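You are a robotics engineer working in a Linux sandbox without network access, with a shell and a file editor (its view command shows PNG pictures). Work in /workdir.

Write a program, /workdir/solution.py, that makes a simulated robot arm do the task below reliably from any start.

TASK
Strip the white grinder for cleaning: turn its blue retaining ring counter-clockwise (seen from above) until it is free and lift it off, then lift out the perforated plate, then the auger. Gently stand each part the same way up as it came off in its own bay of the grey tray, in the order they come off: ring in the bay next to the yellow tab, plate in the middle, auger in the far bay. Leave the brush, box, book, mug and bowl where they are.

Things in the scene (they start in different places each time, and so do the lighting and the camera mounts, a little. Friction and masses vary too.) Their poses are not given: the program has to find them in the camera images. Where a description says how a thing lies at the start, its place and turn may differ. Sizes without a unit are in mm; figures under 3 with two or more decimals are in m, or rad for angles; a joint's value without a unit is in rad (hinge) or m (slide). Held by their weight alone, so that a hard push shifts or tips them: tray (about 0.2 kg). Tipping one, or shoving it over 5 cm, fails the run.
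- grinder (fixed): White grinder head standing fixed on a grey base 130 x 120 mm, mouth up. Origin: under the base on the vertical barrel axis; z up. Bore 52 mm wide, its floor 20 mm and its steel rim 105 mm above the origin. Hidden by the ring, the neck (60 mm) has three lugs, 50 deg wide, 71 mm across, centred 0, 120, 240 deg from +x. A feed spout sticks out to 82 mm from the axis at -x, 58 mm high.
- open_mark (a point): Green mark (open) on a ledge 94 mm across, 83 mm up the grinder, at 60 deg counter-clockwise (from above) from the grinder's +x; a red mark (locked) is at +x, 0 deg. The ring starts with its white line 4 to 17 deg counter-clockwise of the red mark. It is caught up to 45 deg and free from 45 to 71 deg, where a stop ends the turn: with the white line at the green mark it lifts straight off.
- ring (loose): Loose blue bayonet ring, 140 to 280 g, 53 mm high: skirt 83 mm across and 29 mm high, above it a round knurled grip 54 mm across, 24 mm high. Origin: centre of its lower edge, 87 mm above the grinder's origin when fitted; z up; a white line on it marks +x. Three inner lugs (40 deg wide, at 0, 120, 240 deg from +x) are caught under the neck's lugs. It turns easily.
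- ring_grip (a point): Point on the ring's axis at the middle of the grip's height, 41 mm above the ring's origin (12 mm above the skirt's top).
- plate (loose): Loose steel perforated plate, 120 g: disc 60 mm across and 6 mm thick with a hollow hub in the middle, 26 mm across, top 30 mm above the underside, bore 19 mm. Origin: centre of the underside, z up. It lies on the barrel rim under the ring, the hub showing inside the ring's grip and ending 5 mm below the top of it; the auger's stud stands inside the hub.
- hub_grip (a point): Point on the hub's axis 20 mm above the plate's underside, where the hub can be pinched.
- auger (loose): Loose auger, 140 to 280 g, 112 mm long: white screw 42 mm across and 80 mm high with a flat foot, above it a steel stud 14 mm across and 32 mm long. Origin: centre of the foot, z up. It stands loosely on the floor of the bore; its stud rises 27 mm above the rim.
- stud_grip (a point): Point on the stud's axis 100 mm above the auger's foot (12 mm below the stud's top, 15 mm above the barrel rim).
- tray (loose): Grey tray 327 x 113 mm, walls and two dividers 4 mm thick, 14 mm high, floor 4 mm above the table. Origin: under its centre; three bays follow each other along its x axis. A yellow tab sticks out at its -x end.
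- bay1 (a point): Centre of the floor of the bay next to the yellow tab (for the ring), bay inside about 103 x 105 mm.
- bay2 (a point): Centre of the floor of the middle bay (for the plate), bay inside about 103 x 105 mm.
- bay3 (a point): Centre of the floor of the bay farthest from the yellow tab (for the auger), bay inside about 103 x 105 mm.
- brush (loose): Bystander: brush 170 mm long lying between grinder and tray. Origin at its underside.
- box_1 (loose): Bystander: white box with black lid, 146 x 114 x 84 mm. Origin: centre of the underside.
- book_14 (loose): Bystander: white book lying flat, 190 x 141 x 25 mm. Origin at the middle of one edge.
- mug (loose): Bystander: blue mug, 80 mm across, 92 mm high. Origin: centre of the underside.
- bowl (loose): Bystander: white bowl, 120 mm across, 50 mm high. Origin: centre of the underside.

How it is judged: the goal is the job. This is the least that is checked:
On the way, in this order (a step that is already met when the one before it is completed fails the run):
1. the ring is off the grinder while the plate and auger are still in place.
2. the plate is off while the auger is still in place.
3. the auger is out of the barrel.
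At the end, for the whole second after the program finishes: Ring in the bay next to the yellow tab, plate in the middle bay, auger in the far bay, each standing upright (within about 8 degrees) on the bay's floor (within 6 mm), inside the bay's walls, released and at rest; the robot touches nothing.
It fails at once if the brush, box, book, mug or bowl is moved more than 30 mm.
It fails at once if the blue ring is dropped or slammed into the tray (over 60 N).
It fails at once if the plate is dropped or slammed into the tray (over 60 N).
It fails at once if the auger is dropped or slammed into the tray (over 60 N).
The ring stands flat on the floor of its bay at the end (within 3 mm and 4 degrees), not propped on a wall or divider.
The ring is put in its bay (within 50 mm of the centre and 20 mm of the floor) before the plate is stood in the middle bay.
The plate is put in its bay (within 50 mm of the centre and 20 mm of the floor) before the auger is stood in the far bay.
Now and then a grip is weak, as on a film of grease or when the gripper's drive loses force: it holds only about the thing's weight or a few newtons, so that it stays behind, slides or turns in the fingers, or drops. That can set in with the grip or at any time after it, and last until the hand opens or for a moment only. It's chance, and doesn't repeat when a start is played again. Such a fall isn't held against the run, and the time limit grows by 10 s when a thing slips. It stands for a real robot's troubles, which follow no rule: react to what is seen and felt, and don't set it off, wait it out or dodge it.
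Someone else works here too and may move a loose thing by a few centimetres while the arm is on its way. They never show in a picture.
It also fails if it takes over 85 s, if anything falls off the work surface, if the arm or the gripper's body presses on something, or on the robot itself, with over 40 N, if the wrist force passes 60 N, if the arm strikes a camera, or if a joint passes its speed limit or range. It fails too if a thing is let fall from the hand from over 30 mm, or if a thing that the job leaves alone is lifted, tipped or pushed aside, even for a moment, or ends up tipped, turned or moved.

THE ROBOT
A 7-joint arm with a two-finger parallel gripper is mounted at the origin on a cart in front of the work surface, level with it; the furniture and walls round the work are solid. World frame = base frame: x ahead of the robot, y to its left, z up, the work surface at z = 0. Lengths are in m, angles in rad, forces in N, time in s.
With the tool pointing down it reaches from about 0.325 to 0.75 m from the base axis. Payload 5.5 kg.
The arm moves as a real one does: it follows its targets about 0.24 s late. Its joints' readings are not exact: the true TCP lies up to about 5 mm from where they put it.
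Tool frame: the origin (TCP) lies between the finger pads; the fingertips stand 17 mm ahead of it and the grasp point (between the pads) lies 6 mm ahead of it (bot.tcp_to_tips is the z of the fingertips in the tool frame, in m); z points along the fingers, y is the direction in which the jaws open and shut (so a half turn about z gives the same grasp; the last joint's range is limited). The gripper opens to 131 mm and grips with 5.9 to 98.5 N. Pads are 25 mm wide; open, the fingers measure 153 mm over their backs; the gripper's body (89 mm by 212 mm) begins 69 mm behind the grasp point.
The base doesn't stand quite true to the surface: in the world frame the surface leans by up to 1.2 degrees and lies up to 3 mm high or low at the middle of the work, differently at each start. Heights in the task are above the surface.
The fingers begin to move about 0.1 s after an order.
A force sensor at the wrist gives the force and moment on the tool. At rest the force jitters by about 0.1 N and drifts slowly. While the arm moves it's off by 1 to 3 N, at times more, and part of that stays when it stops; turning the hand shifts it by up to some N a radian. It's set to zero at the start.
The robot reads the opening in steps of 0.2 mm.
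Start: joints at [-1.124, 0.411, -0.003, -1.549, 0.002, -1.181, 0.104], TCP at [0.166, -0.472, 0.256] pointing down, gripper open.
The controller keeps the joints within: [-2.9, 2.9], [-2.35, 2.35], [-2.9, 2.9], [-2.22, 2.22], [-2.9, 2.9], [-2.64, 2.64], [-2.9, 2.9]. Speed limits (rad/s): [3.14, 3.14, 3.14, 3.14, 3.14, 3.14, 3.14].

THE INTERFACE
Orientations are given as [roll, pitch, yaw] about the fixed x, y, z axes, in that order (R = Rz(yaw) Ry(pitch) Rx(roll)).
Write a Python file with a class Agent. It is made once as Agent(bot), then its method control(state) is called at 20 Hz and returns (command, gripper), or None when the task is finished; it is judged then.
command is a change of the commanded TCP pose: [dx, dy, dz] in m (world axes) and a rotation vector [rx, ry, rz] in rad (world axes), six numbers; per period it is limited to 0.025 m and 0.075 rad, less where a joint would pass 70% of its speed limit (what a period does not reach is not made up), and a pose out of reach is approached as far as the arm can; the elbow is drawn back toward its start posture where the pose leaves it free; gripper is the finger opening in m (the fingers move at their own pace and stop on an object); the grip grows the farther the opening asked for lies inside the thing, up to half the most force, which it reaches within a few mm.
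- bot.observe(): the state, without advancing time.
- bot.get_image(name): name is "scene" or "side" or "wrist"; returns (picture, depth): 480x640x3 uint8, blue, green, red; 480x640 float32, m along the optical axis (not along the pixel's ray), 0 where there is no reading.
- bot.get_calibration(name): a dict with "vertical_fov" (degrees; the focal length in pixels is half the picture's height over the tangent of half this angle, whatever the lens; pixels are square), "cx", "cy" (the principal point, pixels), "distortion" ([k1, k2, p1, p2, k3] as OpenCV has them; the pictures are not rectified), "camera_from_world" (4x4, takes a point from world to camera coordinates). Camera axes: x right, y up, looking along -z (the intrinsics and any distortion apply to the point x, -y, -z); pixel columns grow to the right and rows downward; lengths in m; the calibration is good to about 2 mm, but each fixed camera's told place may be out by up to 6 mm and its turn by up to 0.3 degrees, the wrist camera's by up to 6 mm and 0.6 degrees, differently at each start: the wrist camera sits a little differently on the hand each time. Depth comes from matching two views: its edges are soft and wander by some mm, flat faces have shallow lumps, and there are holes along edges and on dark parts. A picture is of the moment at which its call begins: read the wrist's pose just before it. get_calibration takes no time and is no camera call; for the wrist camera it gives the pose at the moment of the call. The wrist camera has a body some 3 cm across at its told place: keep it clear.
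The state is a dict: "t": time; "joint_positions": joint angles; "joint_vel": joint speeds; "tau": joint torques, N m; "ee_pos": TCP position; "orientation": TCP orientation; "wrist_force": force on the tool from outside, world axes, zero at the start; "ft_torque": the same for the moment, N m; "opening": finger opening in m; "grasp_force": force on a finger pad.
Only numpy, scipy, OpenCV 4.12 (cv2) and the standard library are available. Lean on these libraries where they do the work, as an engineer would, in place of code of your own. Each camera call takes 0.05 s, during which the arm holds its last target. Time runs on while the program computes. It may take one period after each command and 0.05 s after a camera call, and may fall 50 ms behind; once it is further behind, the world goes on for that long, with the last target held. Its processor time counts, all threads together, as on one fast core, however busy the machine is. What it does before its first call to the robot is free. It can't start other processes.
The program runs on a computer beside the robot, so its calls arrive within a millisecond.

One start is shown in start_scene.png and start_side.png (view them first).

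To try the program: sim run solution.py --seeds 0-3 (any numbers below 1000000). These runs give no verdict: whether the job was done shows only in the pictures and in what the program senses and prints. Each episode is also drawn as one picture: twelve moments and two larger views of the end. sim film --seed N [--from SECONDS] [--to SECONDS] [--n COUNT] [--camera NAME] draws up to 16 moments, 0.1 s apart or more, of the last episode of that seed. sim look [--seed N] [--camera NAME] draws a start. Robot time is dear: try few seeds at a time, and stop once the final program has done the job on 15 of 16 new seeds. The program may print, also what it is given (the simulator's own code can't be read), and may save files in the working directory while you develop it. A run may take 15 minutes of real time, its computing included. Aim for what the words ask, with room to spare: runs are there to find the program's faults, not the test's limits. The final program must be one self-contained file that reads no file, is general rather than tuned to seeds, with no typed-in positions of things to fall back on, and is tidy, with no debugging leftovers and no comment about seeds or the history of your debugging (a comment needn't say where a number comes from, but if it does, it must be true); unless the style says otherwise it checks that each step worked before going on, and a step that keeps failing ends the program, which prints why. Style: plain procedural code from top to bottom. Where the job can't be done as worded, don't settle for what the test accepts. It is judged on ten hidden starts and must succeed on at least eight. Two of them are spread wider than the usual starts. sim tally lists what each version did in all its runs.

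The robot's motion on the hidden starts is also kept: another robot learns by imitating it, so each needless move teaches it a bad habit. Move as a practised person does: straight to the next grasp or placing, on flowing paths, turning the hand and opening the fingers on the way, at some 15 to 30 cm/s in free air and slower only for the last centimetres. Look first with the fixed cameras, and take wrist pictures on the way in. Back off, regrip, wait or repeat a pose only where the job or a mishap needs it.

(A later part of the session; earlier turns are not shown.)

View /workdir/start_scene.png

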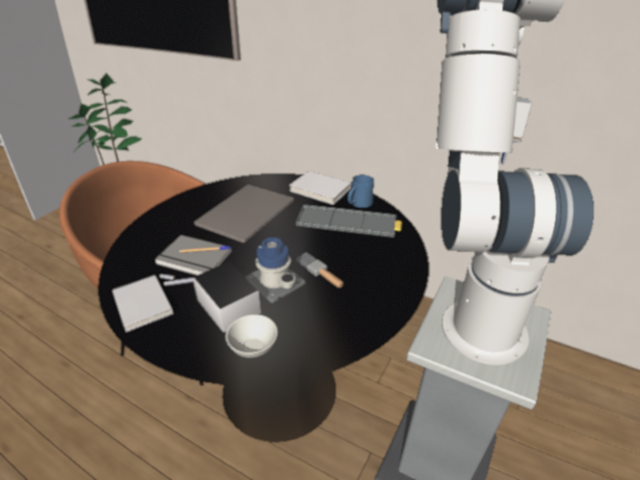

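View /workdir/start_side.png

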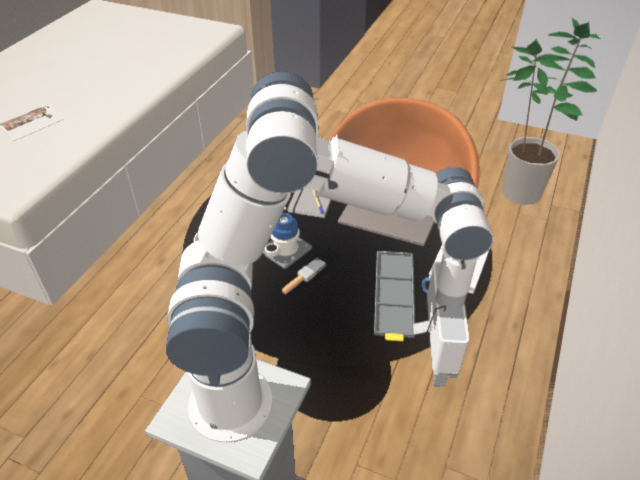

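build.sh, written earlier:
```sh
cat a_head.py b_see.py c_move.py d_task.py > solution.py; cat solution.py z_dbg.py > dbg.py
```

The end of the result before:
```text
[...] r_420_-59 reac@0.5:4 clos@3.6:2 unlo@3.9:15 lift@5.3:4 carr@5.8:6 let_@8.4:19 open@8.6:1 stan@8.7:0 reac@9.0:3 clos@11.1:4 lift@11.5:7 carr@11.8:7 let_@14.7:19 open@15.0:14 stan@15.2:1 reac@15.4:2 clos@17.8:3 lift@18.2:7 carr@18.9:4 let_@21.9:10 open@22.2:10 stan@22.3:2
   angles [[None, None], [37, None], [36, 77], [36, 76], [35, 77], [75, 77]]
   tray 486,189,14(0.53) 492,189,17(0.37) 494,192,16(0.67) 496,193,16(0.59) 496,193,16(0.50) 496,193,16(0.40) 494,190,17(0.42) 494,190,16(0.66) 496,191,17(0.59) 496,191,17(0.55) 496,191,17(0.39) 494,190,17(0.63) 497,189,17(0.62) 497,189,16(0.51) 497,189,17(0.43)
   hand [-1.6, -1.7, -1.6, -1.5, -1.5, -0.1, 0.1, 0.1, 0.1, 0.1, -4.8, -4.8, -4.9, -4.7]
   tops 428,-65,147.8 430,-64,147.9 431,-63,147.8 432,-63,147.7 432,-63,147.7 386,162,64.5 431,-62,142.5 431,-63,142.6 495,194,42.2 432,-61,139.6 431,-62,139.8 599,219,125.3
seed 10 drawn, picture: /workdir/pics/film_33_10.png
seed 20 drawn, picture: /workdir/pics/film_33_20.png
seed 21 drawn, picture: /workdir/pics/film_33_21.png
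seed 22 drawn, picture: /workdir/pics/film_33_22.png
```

```bash
cd /workdir; cat > plot.py <<'E'
import pickle,sys,numpy as np,cv2
rows=[]
for n in sys.argv[1:]:
    S=pickle.load(open(f'data/{n}.pkl','rb'))['steps']; t=np.array([s['t'] for s in S]); P=np.array([s['pose'] for s in S])
    v=np.linalg.norm(np.gradient(P[:,:3],t,axis=0),axis=1); im=np.full((400,1600,3),255,np.uint8)
    def pl(x,y,c): cv2.polylines(im,[np.c_[x,y].astype(np.int32)],False,c,1,cv2.LINE_AA)
    for k in (.1,.2,.3): pl([0,1200],[390-k*1000]*2,(220,220,220))
    for k in range(30): pl([k*42]*2,[0,400],(240,240,240))
    pl(t*42,390-v*1000,(0,0,255)); pl(t*42,390-P[:,2]*1000,(255,0,0)); pl(t*42,200-P[:,5]*70,(0,150,0)); pl(t*42,390-np.array([s['op'] for s in S])*1000,(0,0,0))
    pl(1420-P[:,1]*500,390-P[:,2]*1200,(255,0,0))
    rows.append(im)
cv2.imwrite('m.png',np.vstack(rows))
E
python3 plot.py r_591_-273 r_589_120; python3 show.py r_589_120 8.6 9.6
```

View /workdir/m.png

```text
 8.61 carry_t p 424.1  -59.0   78.4  72.8 e  -2.8    1.4  -12.4 F  -0.1   -0.2   -2.6 Tz-0.00 o 52.7 sq 49
 8.66 carry_t p 423.4  -58.5   75.2  72.7 e  -2.2    0.9  -11.8 F   0.4    0.0   -2.7 Tz-0.00 o 52.7 sq 49
 8.71 carry_t p 422.7  -58.3   71.9  72.6 e  -1.4    0.7  -10.9 F   0.3    0.2   -3.2 Tz 0.01 o 52.7 sq 49
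 8.76 carry_t p 422.0  -58.2   68.8  72.5 e  -0.7    0.6   -9.4 F  -0.2    0.2   -2.9 Tz-0.01 o 52.7 sq 49
 8.81 carry_t p 421.5  -58.1   65.8  72.4 e  -0.2    0.6   -7.1 F  -0.6   -0.4   -2.8 Tz-0.00 o 52.7 sq 49
 8.86 carry_t p 421.0  -58.1   63.1  72.4 e   0.2    0.5   -4.9 F  -0.3    0.1   -2.8 Tz-0.00 o 52.7 sq 49
 8.91 carry_t p 420.7  -58.1   60.8  72.4 e   0.6    0.5   -3.1 F  -0.2   -0.2   -2.4 Tz-0.01 o 52.7 sq 49
 8.96 carry_t p 420.4  -58.0   59.1  72.4 e   0.8    0.4   -1.8 F  -0.0    0.2   -2.7 Tz 0.00 o 52.7 sq 49
 9.01 carry_t p 420.1  -58.0   57.8  72.4 e   1.2    0.4   -0.9 F  -0.1    0.2   -2.6 Tz-0.01 o 52.7 sq 49
 9.06 carry_t p 419.7  -58.0   56.7  72.4 e   1.6    0.4   -0.3 F  -0.4   -0.2   -2.3 Tz-0.01 o 52.7 sq 49
 9.11 carry_t p 419.3  -58.0   55.9  72.4 e   2.0    0.4    0.1 F   0.0    0.0   -2.5 Tz-0.01 o 52.7 sq 49
 9.16 carry_t p 418.8  -58.0   55.1  72.4 e   2.5    0.4    0.4 F   0.3    0.4   -2.2 Tz-0.00 o 52.7 sq 49
 9.21 carry_t p 418.6  -57.9   54.7  72.4 e   2.6    0.3    0.4 F  -1.8    2.9   10.4 Tz 0.00 o 52.7 sq 49
 9.26 let_go  p 418.6  -57.9   54.6  72.4 e   0.1   -0.1    3.1 F  -3.2    4.5   20.7 Tz 0.01 o 52.7 sq 49
 9.31 let_go  p 418.6  -57.8   54.5  72.4 e   0.1   -0.1    3.2 F  -4.5    5.6   27.0 Tz 0.01 o 52.7 sq 49
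 9.36 let_go  p 418.5  -57.8   54.5  72.4 e   0.1   -0.1    3.2 F  -2.5    4.7   21.4 Tz 0.01 o 52.7 sq 49
 9.41 let_go  p 418.5  -57.9   54.6  72.4 e   0.1   -0.0    3.1 F  -0.2    3.5   15.1 Tz 0.04 o 52.7 sq 49
 9.46 let_go  p 418.4  -58.0   54.6  72.5 e   0.2    0.1    3.1 F   1.9    1.8    8.7 Tz 0.08 o 52.7 sq 49
 9.51 open_fr p 418.0  -58.2   54.6  72.5 e   0.7    0.3    3.1 F   2.6    0.5    5.9 Tz 0.06 o 52.7 sq 49
 9.56 open_fr p 417.2  -58.4   54.7  72.4 e   1.4    0.5    3.0 F   1.2    0.3    3.2 Tz 0.04 o 52.7 sq 49
[ 0.0006 -0.0038  0.0032 -0.0017 -0.0069 -0.0014]
```

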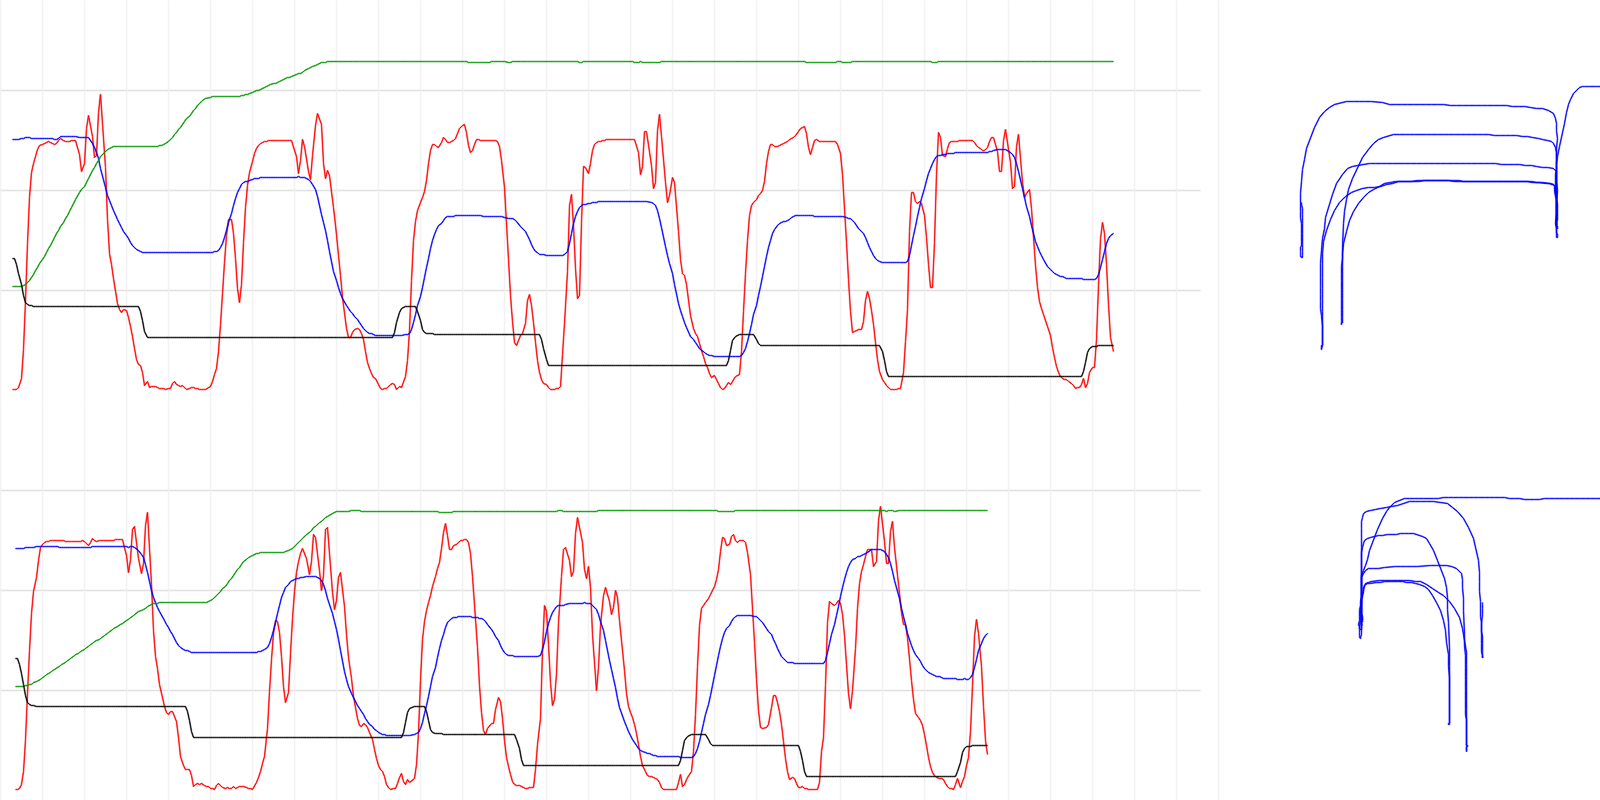

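```bash
cd /workdir; python3 - <<'E'
def sub(s,a,b):
    assert a in s,a
    return s.replace(a,b)
G='''class GiveUp(Exception):
    """The job can't go on; the message says why."""

'''
s=open('a_head.py').read()
s=sub(s,"0.05, 0.009","0.05, 0.008")
s+="\n"+G
open('a_head.py','w').write(s)

s=open('b_see.py').read()
s=sub(s,'''        centre, half, search, yaws = np.array([0.5, 0.0]), 0.5, 0.3, np.arange(0, 360, 8)
''','''        centre = np.array([(INNER_REACH + OUTER_REACH) / 2, 0])
        half, search, yaws = 0.5, 0.38, np.arange(0, 360, 8)
''')
s=sub(s,'''        centre, half, search, yaws = guess.xy, 0.24, 0.07, np.degrees(guess.yaw) + np.arange(-20, 21, 4)
''','''        centre = guess.xy
        half, search, yaws = 0.24, 0.07, np.degrees(guess.yaw) + np.arange(-20, 21, 4)
''')
s=sub(s,'''        corners.append([flank''','''        if pad.sum() < 50:
            raise GiveUp("the finger pads do not show in the wrist camera")
        corners.append([flank''')
s=sub(s,"between = ((abs(y) < 0.3 * part.width) & (abs(x) < part.width / 2) & (z > -0.015) & (z < TIPS + 0.004))","between = (abs(y) < 0.3 * part.width) & (abs(x) < part.width / 2) & (z > -0.015) & (z < TIPS + 0.004)")
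s=sub(s,'''            behind = np.maximum((points - top) @ (sight - (sight @ axis) * axis), 0) * (1 - (sight @ axis) ** 2)
''','''            across = sight - (sight @ axis) * axis
            behind = np.maximum((points - top) @ across, 0) * (across @ across)
''')
s=sub(s,"def raised_points","# ---------------------------------------------------------------- finding a fallen part\n\ndef raised_points")
open('b_see.py','w').write(s)

s=open('c_move.py').read()
s=sub(s,'''    In free air the steady difference between the summed commands and the readings is tracked
    and taken out. The gain starts high, since the controller's first target is not reported.
    """
    before = robot.bot.observe()["t"]
    target = planned(robot, before + PERIOD)
''','''    A target that will be held through a camera call is set half a period further along. In free
    air the difference between the summed commands and the readings is tracked and taken out:
    quickly at first, since the controller's first target is not reported, and when it is large.
    """
    before = robot.bot.observe()["t"]
    target = planned(robot, before + PERIOD * (1.5 if 0 < robot.next_look - before <= PERIOD else 1))
''')
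s=sub(s,'''        robot.offset += (robot.pose - robot.expected - robot.offset) / min(robot.free_steps, 60)
''','''        error, usual = robot.pose - robot.expected - robot.offset, np.repeat([0.008, 0.05], 3)
        robot.offset += error / min(robot.free_steps, 60) + 0.15 * (error - np.clip(error, -usual, usual))
''')
open('c_move.py','w').write(s)

s=open('d_task.py').read()
s=sub(s,G+"\n","")
s=sub(s,"seen, lowered, next_look = False, None, arrival","seen, lowered, robot.next_look = False, None, arrival")
s=sub(s,"next_look, seen, bumps = arrival - 0.65, False, 0","robot.next_look, seen, bumps = arrival - 0.65, False, 0")
s=s.replace("robot.time >= next_look","robot.time >= robot.next_look").replace("            next_look = robot.time","            robot.next_look = robot.time").replace("arrival = next_look =","arrival = robot.next_look =")
s=sub(s,"np.hypot(*left[:2]) < 0.006 and abs(left[2]) < 0.015","np.hypot(*left[:2]) < 0.012 and abs(left[2]) < 0.015")
s=sub(s,"robot.strokes, robot.history = [], [(robot.time, robot.sent)]","robot.strokes, robot.history, robot.next_look = [], [(robot.time, robot.sent)], np.inf")
open('d_task.py','w').write(s)
E
sh build.sh; python3 -m pyflakes solution.py; awk 'length>110{print FNR": "$0}' solution.py; sed -n '/standing it in the tray/,$p' solution.py
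cat > t10.py <<'E'
from ld import *
import glob,os
exec(open('solution.py').read())
for f in sorted(glob.glob('data/r_*.pkl')):
    n=os.path.basename(f)[:-4]; L,P,r=load(n); r.mount_error=np.zeros(3); ev=[e[3] for e in L['ev'] if e[2]=='find_tray' and e[3]]
    t=T(find_tray,pic(r,*P[0]),None); print(n,((t.xy-ev[0].xy)*1000).round(),round(t.score,2))
E
python3 t10.py
```

```text
907:         return [(leaning_pose(point, axis, yaw + turn), 0.0) for turn in sorted(np.arange(-3, 3.1, 0.2), key=abs)]
911:     backs = [(np.r_[np.sin(tilt) * heading(toward), np.cos(tilt)], tilt) for tilt in (lean / 2, lean / 2 - 0.15)]
# ---------------------------------------------------------------- standing it in the tray

def carry_to_bay(robot, world, part, hang):
    """Carry the part to its bay, watching the tray, until it touches down. Returns whether it has."""
    bay = bay_centre(world.tray, part)
    upright_hand = abs(planned(robot)[4]) < 0.1
    yaw = yaw_for_tray(world.tray, bay, *planned(robot)[4:])
    arrival = move(robot, TRAVEL_SPEED, xy=bay[:2], yaw=yaw)
    robot.next_look, seen, bumps = arrival - 0.65, False, 0
    aim, landed = None, None    # the height over the floor that the underside is bound for
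    robot.free_force = robot.force
    while holding(robot, part):
        above = robot.pose[2] - hang - bay[2]
        if robot.time >= robot.next_look and above > 0.018:
            view = take_picture(robot, "wrist")
            robot.next_look = robot.time + LOOK_INTERVAL
            top = find_top_in_hand(view, part) if upright_hand else None
            hang = hang if top is None else top + part.height
            tray = find_tray(view, world.tray)
            if tray is not None:
                yaw = np.clip(yaw + wrap(tray.yaw - world.tray.yaw), *allowed_yaws(bay)[[0, -1]])
                seen, world.tray, bay = True, tray, bay_centre(tray, part)
            miss = np.linalg.norm(bay[:2] - planned(robot)[:2])
            if landed and miss > 0.007:
                halt(robot)
                aim, landed = 0.025, None
            if miss > 0.003:
                move(robot, TRAVEL_SPEED, xy=bay[:2], yaw=yaw)
            if aim is not None:
                move(robot, LIFT_SPEED, z=bay[2] + hang + aim)
        if not seen and robot.time > arrival + 0.5:
            world.tray = find_tray(take_picture(robot, "scene"), None)
            if world.tray is None or robot.time > arrival + 4.0:
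                raise GiveUp("the tray does not show any more")
            bay = bay_centre(world.tray, part)
            yield from follow(robot, move(robot, TRAVEL_SPEED, xy=bay[:2]))

        left = remaining(robot)
        away = np.linalg.norm(planned(robot, robot.time)[:2] - world.grinder.xy) > part.radius + 0.085
        if seen and aim is None and np.hypot(*left[:2]) < (0.09 if away else 0.008):
            aim = 0.025
            move(robot, LIFT_SPEED, z=bay[2] + hang + aim)
        elif aim is not None and not landed and (abs(left) < [0.003, 0.003, 0.015, 0.1, 0.1, 0.1]).all():
            aim = -0.005
            slowed = move(robot, LANDING_SPEED, z=bay[2] + hang + 0.005)
            landed = move(robot, TOUCH_SPEED, z=bay[2] + hang + aim, at=slowed - 0.15)

        if above > 0.018:
            robot.free_force = 0.8 * robot.free_force + 0.2 * robot.force
        yield from step(robot, touching=above < 0.012)
        push = robot.force - robot.free_force
        if above < 0.007 and push[2] > TOUCH_FORCE or landed and robot.time > landed + 0.5:
            return holding(robot, part)
        if np.linalg.norm(push) > JAM_FORCE / 2:
            bumps += 1
            if bumps > TRIES:
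                raise GiveUp(f"the {part.name} keeps running into something")
            halt(robot, where_it_is=True)
            end = move(robot, LIFT_SPEED, z=robot.pose[2] + 0.03)
            while robot.time < end:
                yield from step(robot, touching=True)
            arrival = robot.next_look = move(robot, TRAVEL_SPEED, xy=bay[:2])
            aim, landed, seen, robot.free_force = None, None, False, robot.force
    return False


def let_go(robot, part):
    """Take the load off the part that has touched down, then open the fingers."""
    halt(robot, where_it_is=True)
    robot.origin[2] += 0.003
    for count in range(6):
        yield from step(robot, touching=True)
        if count > 0 and robot.force[2] - robot.free_force[2] < 12:
            break
    yield from open_from(robot, part)


def stands_in_bay(view, tray, part):
    """Whether the part's top face shows level, at the right height and well inside its bay."""
    bay = bay_centre(tray, part)
    top = find_top(view, part, bay + [0, 0, part.height], 0.058 - part.radius)
    if top is None:
        return False
    offset = [(top - bay)[:2] @ heading(tray.yaw + turn) for turn in (0, np.pi / 2)]
    return abs(top[2] - bay[2] - part.height) < 0.003 and np.abs(offset).max() < 0.055 - part.radius


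def stand_in_bay(robot, world, part, hang):
    """Stand the held part in its bay and rise off it. Returns whether it is seen standing there."""
    if not (yield from carry_to_bay(robot, world, part, hang)):
        print(f"{part.name}: it slipped out of the fingers")
        return False
    yield from let_go(robot, part)
    if part is AUGER:
        until = move(robot, LIFT_SPEED, z=robot.pose[2] + 0.05) + 0.15
    else:
        move(robot, LIFT_SPEED, z=seated_top(world.grinder, PARTS[part.bay + 1])[2] + TIPS + 0.022)
        until = robot.time + 0.15
    while robot.time < until:
        yield from step(robot)
    return stands_in_bay(take_picture(robot, "wrist"), world.tray, part)


# ---------------------------------------------------------------- after a mishap

def look_for(robot, world, part):
    """Find a part that got away: "grinder", "bay", or the picture, top and axis of where it lies."""
    halt(robot)
    yield from open_from(robot, part)
    near = robot.pose[:2]
    if np.linalg.norm(near - world.grinder.xy) < 0.06:
        end = move(robot, LIFT_SPEED, xy=world.grinder.xy, z=max(planned(robot)[2], 0.18))
        yield from follow(robot, end)
        top = seated_top(world.grinder, part)
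        found = find_top(take_picture(robot, "wrist"), part, top, 0.012)
        if found is not None and abs(found[2] - top[2]) < 0.004:
            return "grinder"

    yield from follow(robot, move(robot, LIFT_SPEED, z=SEARCH_HEIGHT) - 0.2)
    robot.grip = 0.12
    yield from follow(robot, move(robot, LIFT_SPEED, tilt=(0, 0)) + 0.2)
    before = None
    for _ in range(2 * TRIES):
        view = take_picture(robot, "wrist")
        world.tray = find_tray(view, world.tray) or world.tray
        if stands_in_bay(view, world.tray, part):
            return "bay"
        heap = find_stray(view, world, part, near)
        fit = None if heap is None else fit_part(part, heap, view.eye)
        if fit and fit[1][2] > 0.98 and np.linalg.norm(fit[0] - seated_top(world.grinder, part)) < 0.005:
            return "grinder"
        if fit and before and np.linalg.norm(fit[0] - before[0]) < 0.004:
            return view, *fit
        before = fit
        for name in ("scene", "side"):
            if heap is None:
                heap = find_stray(take_picture(robot, name), world, part, near)
        if heap is None:
            break
        near = heap[:, :2].mean(0)
        if np.hypot(*near) > OUTER_REACH:
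            raise GiveUp(f"the {part.name} has fallen out of reach")
        spot = near - 0.03 * heading(robot.pose[5])
        if fit is None or np.linalg.norm(spot - robot.pose[:2]) > 0.06:
            move(robot, TRAVEL_SPEED, xy=spot)
        while np.abs(remaining(robot)).max() > 0.001:
            yield from step(robot)
        yield from follow(robot, robot.time + 0.25)
    raise GiveUp(f"the {part.name} can't be found at rest")


def leaning_pose(point, back, yaw):
    """The TCP at a point, with the hand leaning along the direction "back" from it."""
    ahead, left = back[:2] @ heading(yaw), back[:2] @ heading(yaw + np.pi / 2)
    bearing = np.arctan2(point[1], point[0])
    return np.r_[point, -np.arcsin(left), np.arctan2(ahead, back[2]), bearing + wrap(yaw - bearing)]


def hand_fits(obstacles, pose, part):
    """Whether the arm reaches a pose, and the open hand and its camera are clear on the way in."""
    wrist = pose[:3] - HAND_LENGTH * tool_axes(pose)[:, 2]
    if not INNER_REACH < np.hypot(*wrist[:2]) < OUTER_REACH:
        return False
    if abs(pose[5] - np.arctan2(pose[1], pose[0])) > WRIST_RANGE - abs(pose[3:5]).max() / 2:
        return False
    x, y, z = ((obstacles - pose[:3]) @ tool_axes(pose)).T
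    fingers = (abs(x) < 0.015) & (abs(y) > part.width / 2) & (abs(y) < part.spread / 2 + 0.012) & (z < TIPS)
    body = (abs(x) < 0.05) & (abs(y) < 0.112) & (z < -0.057)
    camera = (x > 0) & (x < 0.115) & (abs(y) < 0.035) & (z < -0.135)
    return np.count_nonzero(fingers | body | camera) < 8


def stub_grips(part, top, axis, yaw):
    """Poses that grip a fallen part's stub, each with the pitch at which the part then hangs upright."""
    lean, toward = np.arccos(axis[2]), np.arctan2(axis[1], axis[0])
    if lean < 0.7:
        point = top - (part.bite - TIPS) * axis
        return [(leaning_pose(point, axis, yaw + turn), 0.0) for turn in sorted(np.arange(-3, 3.1, 0.2), key=abs)]
    if part is not AUGER:
        raise GiveUp(f"the {part.name} has fallen over, so that its grip can't be reached")
    # The hand leans toward the stud with the camera uppermost, and afterwards the other way.
    backs = [(np.r_[np.sin(tilt) * heading(toward), np.cos(tilt)], tilt) for tilt in (lean / 2, lean / 2 - 0.15)]
    return [(leaning_pose(top - 0.010 * axis + 0.007 * back, back, toward + np.pi), lean - tilt)
            for back, tilt in backs]


def grip_at(robot, part, pose):
    """Go to a pose along the fingers' direction and close them. Returns whether the part is held."""
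    before = pose[:3] - 0.04 * tool_axes(pose)[:, 2]
    robot.grip = part.spread
    yield from follow(robot, move(robot, LIFT_SPEED, xy=before[:2], tilt=pose[3:5], yaw=pose[5]) - 0.2)
    for speed, goal, wait in ((LIFT_SPEED, before, -0.1), (LANDING_SPEED, pose, 0.35)):
        if not (yield from follow(robot, move(robot, speed, xy=goal[:2], z=goal[2]) + wait)):
            print(f"{part.name}: the hand ran into something on the way down")
            return False
    if not (yield from close_on(robot, part)):
        print(f"{part.name}: it is not between the fingers")
        return False
    return True


def find_open_spot(scene, obstacles, ground, near):
    """The nearest place and heading on bare table in which a lying auger could be stood up."""
    bare = cKDTree(scene.points[(abs(scene.points[..., 2]) < 0.005) & (scene.image.max(-1) < 80)][:, :2])
    taken = cKDTree(obstacles[:, :2])
    along, across = np.reshape(grid(0.075, 0.045, 0.015), (2, -1, 1))
    spots = [(radius * heading(bearing), bearing + side) for radius in np.arange(0.38, 0.62, 0.02)
             for bearing in np.arange(-0.8, 0.8, 0.06) for side in (-np.pi / 2, np.pi / 2)]
    for xy, toward in sorted(spots, key=lambda spot: np.linalg.norm(spot[0] - near)):
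        patch = xy + along * heading(toward) + across * heading(toward + np.pi / 2)
        if bare.query(patch)[0].max() < 0.018 and taken.query(patch)[0].min() > 0.005:
            axis = np.r_[heading(toward), 0]
            top = np.r_[xy, ground + AUGER.radius] + axis * AUGER.height / 2
            if hand_fits(obstacles, stub_grips(AUGER, top, axis, 0)[0][0], AUGER):
                return top, axis
    raise GiveUp("there is no bare patch of table on which to stand the auger up")


def lay_auger_in_the_open(robot, world, scene, obstacles, top, axis):
    """Take the lying auger from above, by its screw or stud, and lay it where it can be stood up."""
    new_top, new_axis = find_open_spot(scene, obstacles, world.grinder.z, top[:2])
    vertical = np.array([0, 0, 1])
    up = (vertical - axis[2] * axis) / np.sqrt(1 - axis[2] ** 2)
    toward, new_toward = np.arctan2(axis[1], axis[0]), np.arctan2(new_axis[1], new_axis[0])
    flips = sorted((0, np.pi), key=lambda flip: abs(wrap(toward + flip - robot.pose[5])))
    for (held, down), flip in product(((AUGER_SCREW, 0.065), (AUGER_SCREW, 0.095), (AUGER, 0.014)), flips):
        grip = leaning_pose(top - down * axis + 0.006 * up, up, toward + flip)
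        place = leaning_pose(new_top - down * new_axis + 0.006 * vertical, vertical, new_toward + flip)
        if hand_fits(obstacles, grip, held) and hand_fits(obstacles, place, held):
            break
    else:
        raise GiveUp("there is no room for the hand round the fallen auger")

    if not (yield from grip_at(robot, held, grip)):
        return
    if not (yield from lift(robot, held, world.grinder.z + RIM_HEIGHT + 0.05)):
        return
    yield from follow(robot, move(robot, LIFT_SPEED, xy=place[:2], tilt=(0, 0), yaw=place[5]) - 0.2)
    yield from follow(robot, move(robot, LIFT_SPEED, z=place[2] + 0.025) - 0.15)
    yield from follow(robot, move(robot, LANDING_SPEED, z=place[2] + 0.007))
    robot.free_force = robot.force
    end = move(robot, TOUCH_SPEED, z=place[2] - 0.006)
    while robot.time < end and robot.force[2] - robot.free_force[2] < TOUCH_FORCE:
        yield from step(robot, touching=True)
    yield from let_go(robot, held)


def pick_up_fallen(robot, world, part, view, top, axis):
    """Pick up a fallen part and turn it upright. Returns how far it hangs below the TCP, or None."""
    ground, scene = world.grinder.z, take_picture(robot, "scene")
    close = raised_points(view, ground + 0.008)
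    far = np.vstack([world.clutter, raised_points(scene, TRAY_RIM + 0.002)]) + [0, 0, ground]
    obstacles = np.vstack([close[distance_to_part(close, part, top, axis) > 0.006],
                           far[distance_to_part(far, part, top, axis) > 0.03]])
    for pose, pitch in stub_grips(part, top, axis, robot.pose[5]):
        if hand_fits(obstacles, pose, part):
            break
    else:
        if part is not AUGER or axis[2] > 0.5:
            raise GiveUp(f"there is no room for the hand round the fallen {part.name}")
        print("auger: its stud can't be reached here, moving it into the open")
        yield from lay_auger_in_the_open(robot, world, scene, obstacles, top, axis)
        return None
    if not (yield from grip_at(robot, part, pose)):
        return None

    hang = (robot.pose[:3] - top) @ axis + part.height
    route = np.linspace(top[:2], bay_centre(world.tray, part)[:2], 20) - world.grinder.xy
    clear = part.clear if np.hypot(*route.T).min() < 0.16 else RING.height + TRAY_FLOOR
    if not (yield from lift(robot, part, max(ground + clear + hang, robot.pose[2]) + 0.026)):
        print(f"{part.name}: it did not come up with the hand")
        return None
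    end = move(robot, LIFT_SPEED, tilt=(0, pitch))
    while pitch and robot.time < end and holding(robot, part):
        yield from step(robot)
    return hang


# ---------------------------------------------------------------- the job

def survey(bot):
    """Look at the scene from the start pose; returns the robot's and the world's state."""
    robot = Record(bot=bot, rays={}, level=np.eye(3), table_height=0.0, mount_error=np.zeros(3))
    scene = take_picture(robot, "scene")
    level_table(robot, scene)
    side = take_picture(robot, "side")
    robot.mount_error = measure_mount_error(take_picture(robot, "wrist"))
    grinder, tray = find_grinder([scene, side]), find_tray(scene, None) or find_tray(side, None)
    if grinder is None or tray is None:
        raise GiveUp("the fixed cameras do not show both the grinder and the tray")
    clutter = np.vstack([raised_points(view, TRAY_RIM + 0.002) for view in (scene, side)])
    world = Record(grinder=grinder, tray=tray, clutter=clutter[clutter[:, 2] < RIM_HEIGHT - 0.008])

    state = bot.observe()
    robot.time, robot.pose = state["t"], read_pose(robot, state)
    robot.grip = robot.opening = state["opening"]
    robot.origin, robot.sent, robot.expected = (robot.pose.copy() for _ in range(3))
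    robot.strokes, robot.history, robot.next_look = [], [(robot.time, robot.sent)], np.inf
    robot.offset, robot.free_steps, robot.force = np.zeros(6), 0, np.zeros(3)
    return robot, world


def strip_grinder(bot):
    robot, world = survey(bot)
    for part in PARTS:
        place = "grinder"
        for _ in range(TRIES + 1):
            if place == "grinder":
                hang = yield from take_off_grinder(robot, world, part)
            else:
                hang = yield from pick_up_fallen(robot, world, part, *place)
            if hang is not None and (yield from stand_in_bay(robot, world, part, hang)):
                break
            place = yield from look_for(robot, world, part)
            if place == "bay":
                break
        else:
            raise GiveUp(f"the {part.name} is still not in its bay after {TRIES} more tries")
        print(f"{part.name}: stands in its bay at {robot.time:.1f} s")


class Agent:
    def __init__(self, bot):
        self.job = strip_grinder(bot)

    def control(self, state):
        try:
            return next(self.job, None)
        except GiveUp as reason:
            print("Stopped:", reason)
            return None
[find_tray 275ms] r_420_-59 [2. 1.] 0.52
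[find_tray 267ms] r_423_-180 [-0. -1.] 0.5
[find_tray 265ms] r_435_51 [-0.  3.] 0.39
[find_tray 263ms] r_443_-186 [-0.  3.] 0.5
[find_tray 266ms] r_447_-159 [-2.  3.] 0.44
[find_tray 256ms] r_482_164 [2. 1.] 0.37
[find_tray 259ms] r_488_159 [2. 1.] 0.37
[find_tray 259ms] r_508_170 [0. 0.] 0.41
[find_tray 257ms] r_538_-105 [2. 1.] 0.48
[find_tray 263ms] r_544_185 [ 3. 21.] 0.38
[find_tray 264ms] r_548_-119 [ 0. -0.] 0.48
[find_tray 262ms] r_551_170 [1. 2.] 0.43
[find_tray 262ms] r_555_-200 [ 2. -1.] 0.51
[find_tray 262ms] r_565_125 [-3. -0.] 0.38
[find_tray 258ms] r_589_120 [-1.  0.] 0.36
[find_tray 261ms] r_591_-273 [ 1. -2.] 0.48
[find_tray 265ms] r_621_65 [-1.  0.] 0.48
[find_tray 261ms] r_628_-117 [0. 0.] 0.5
```

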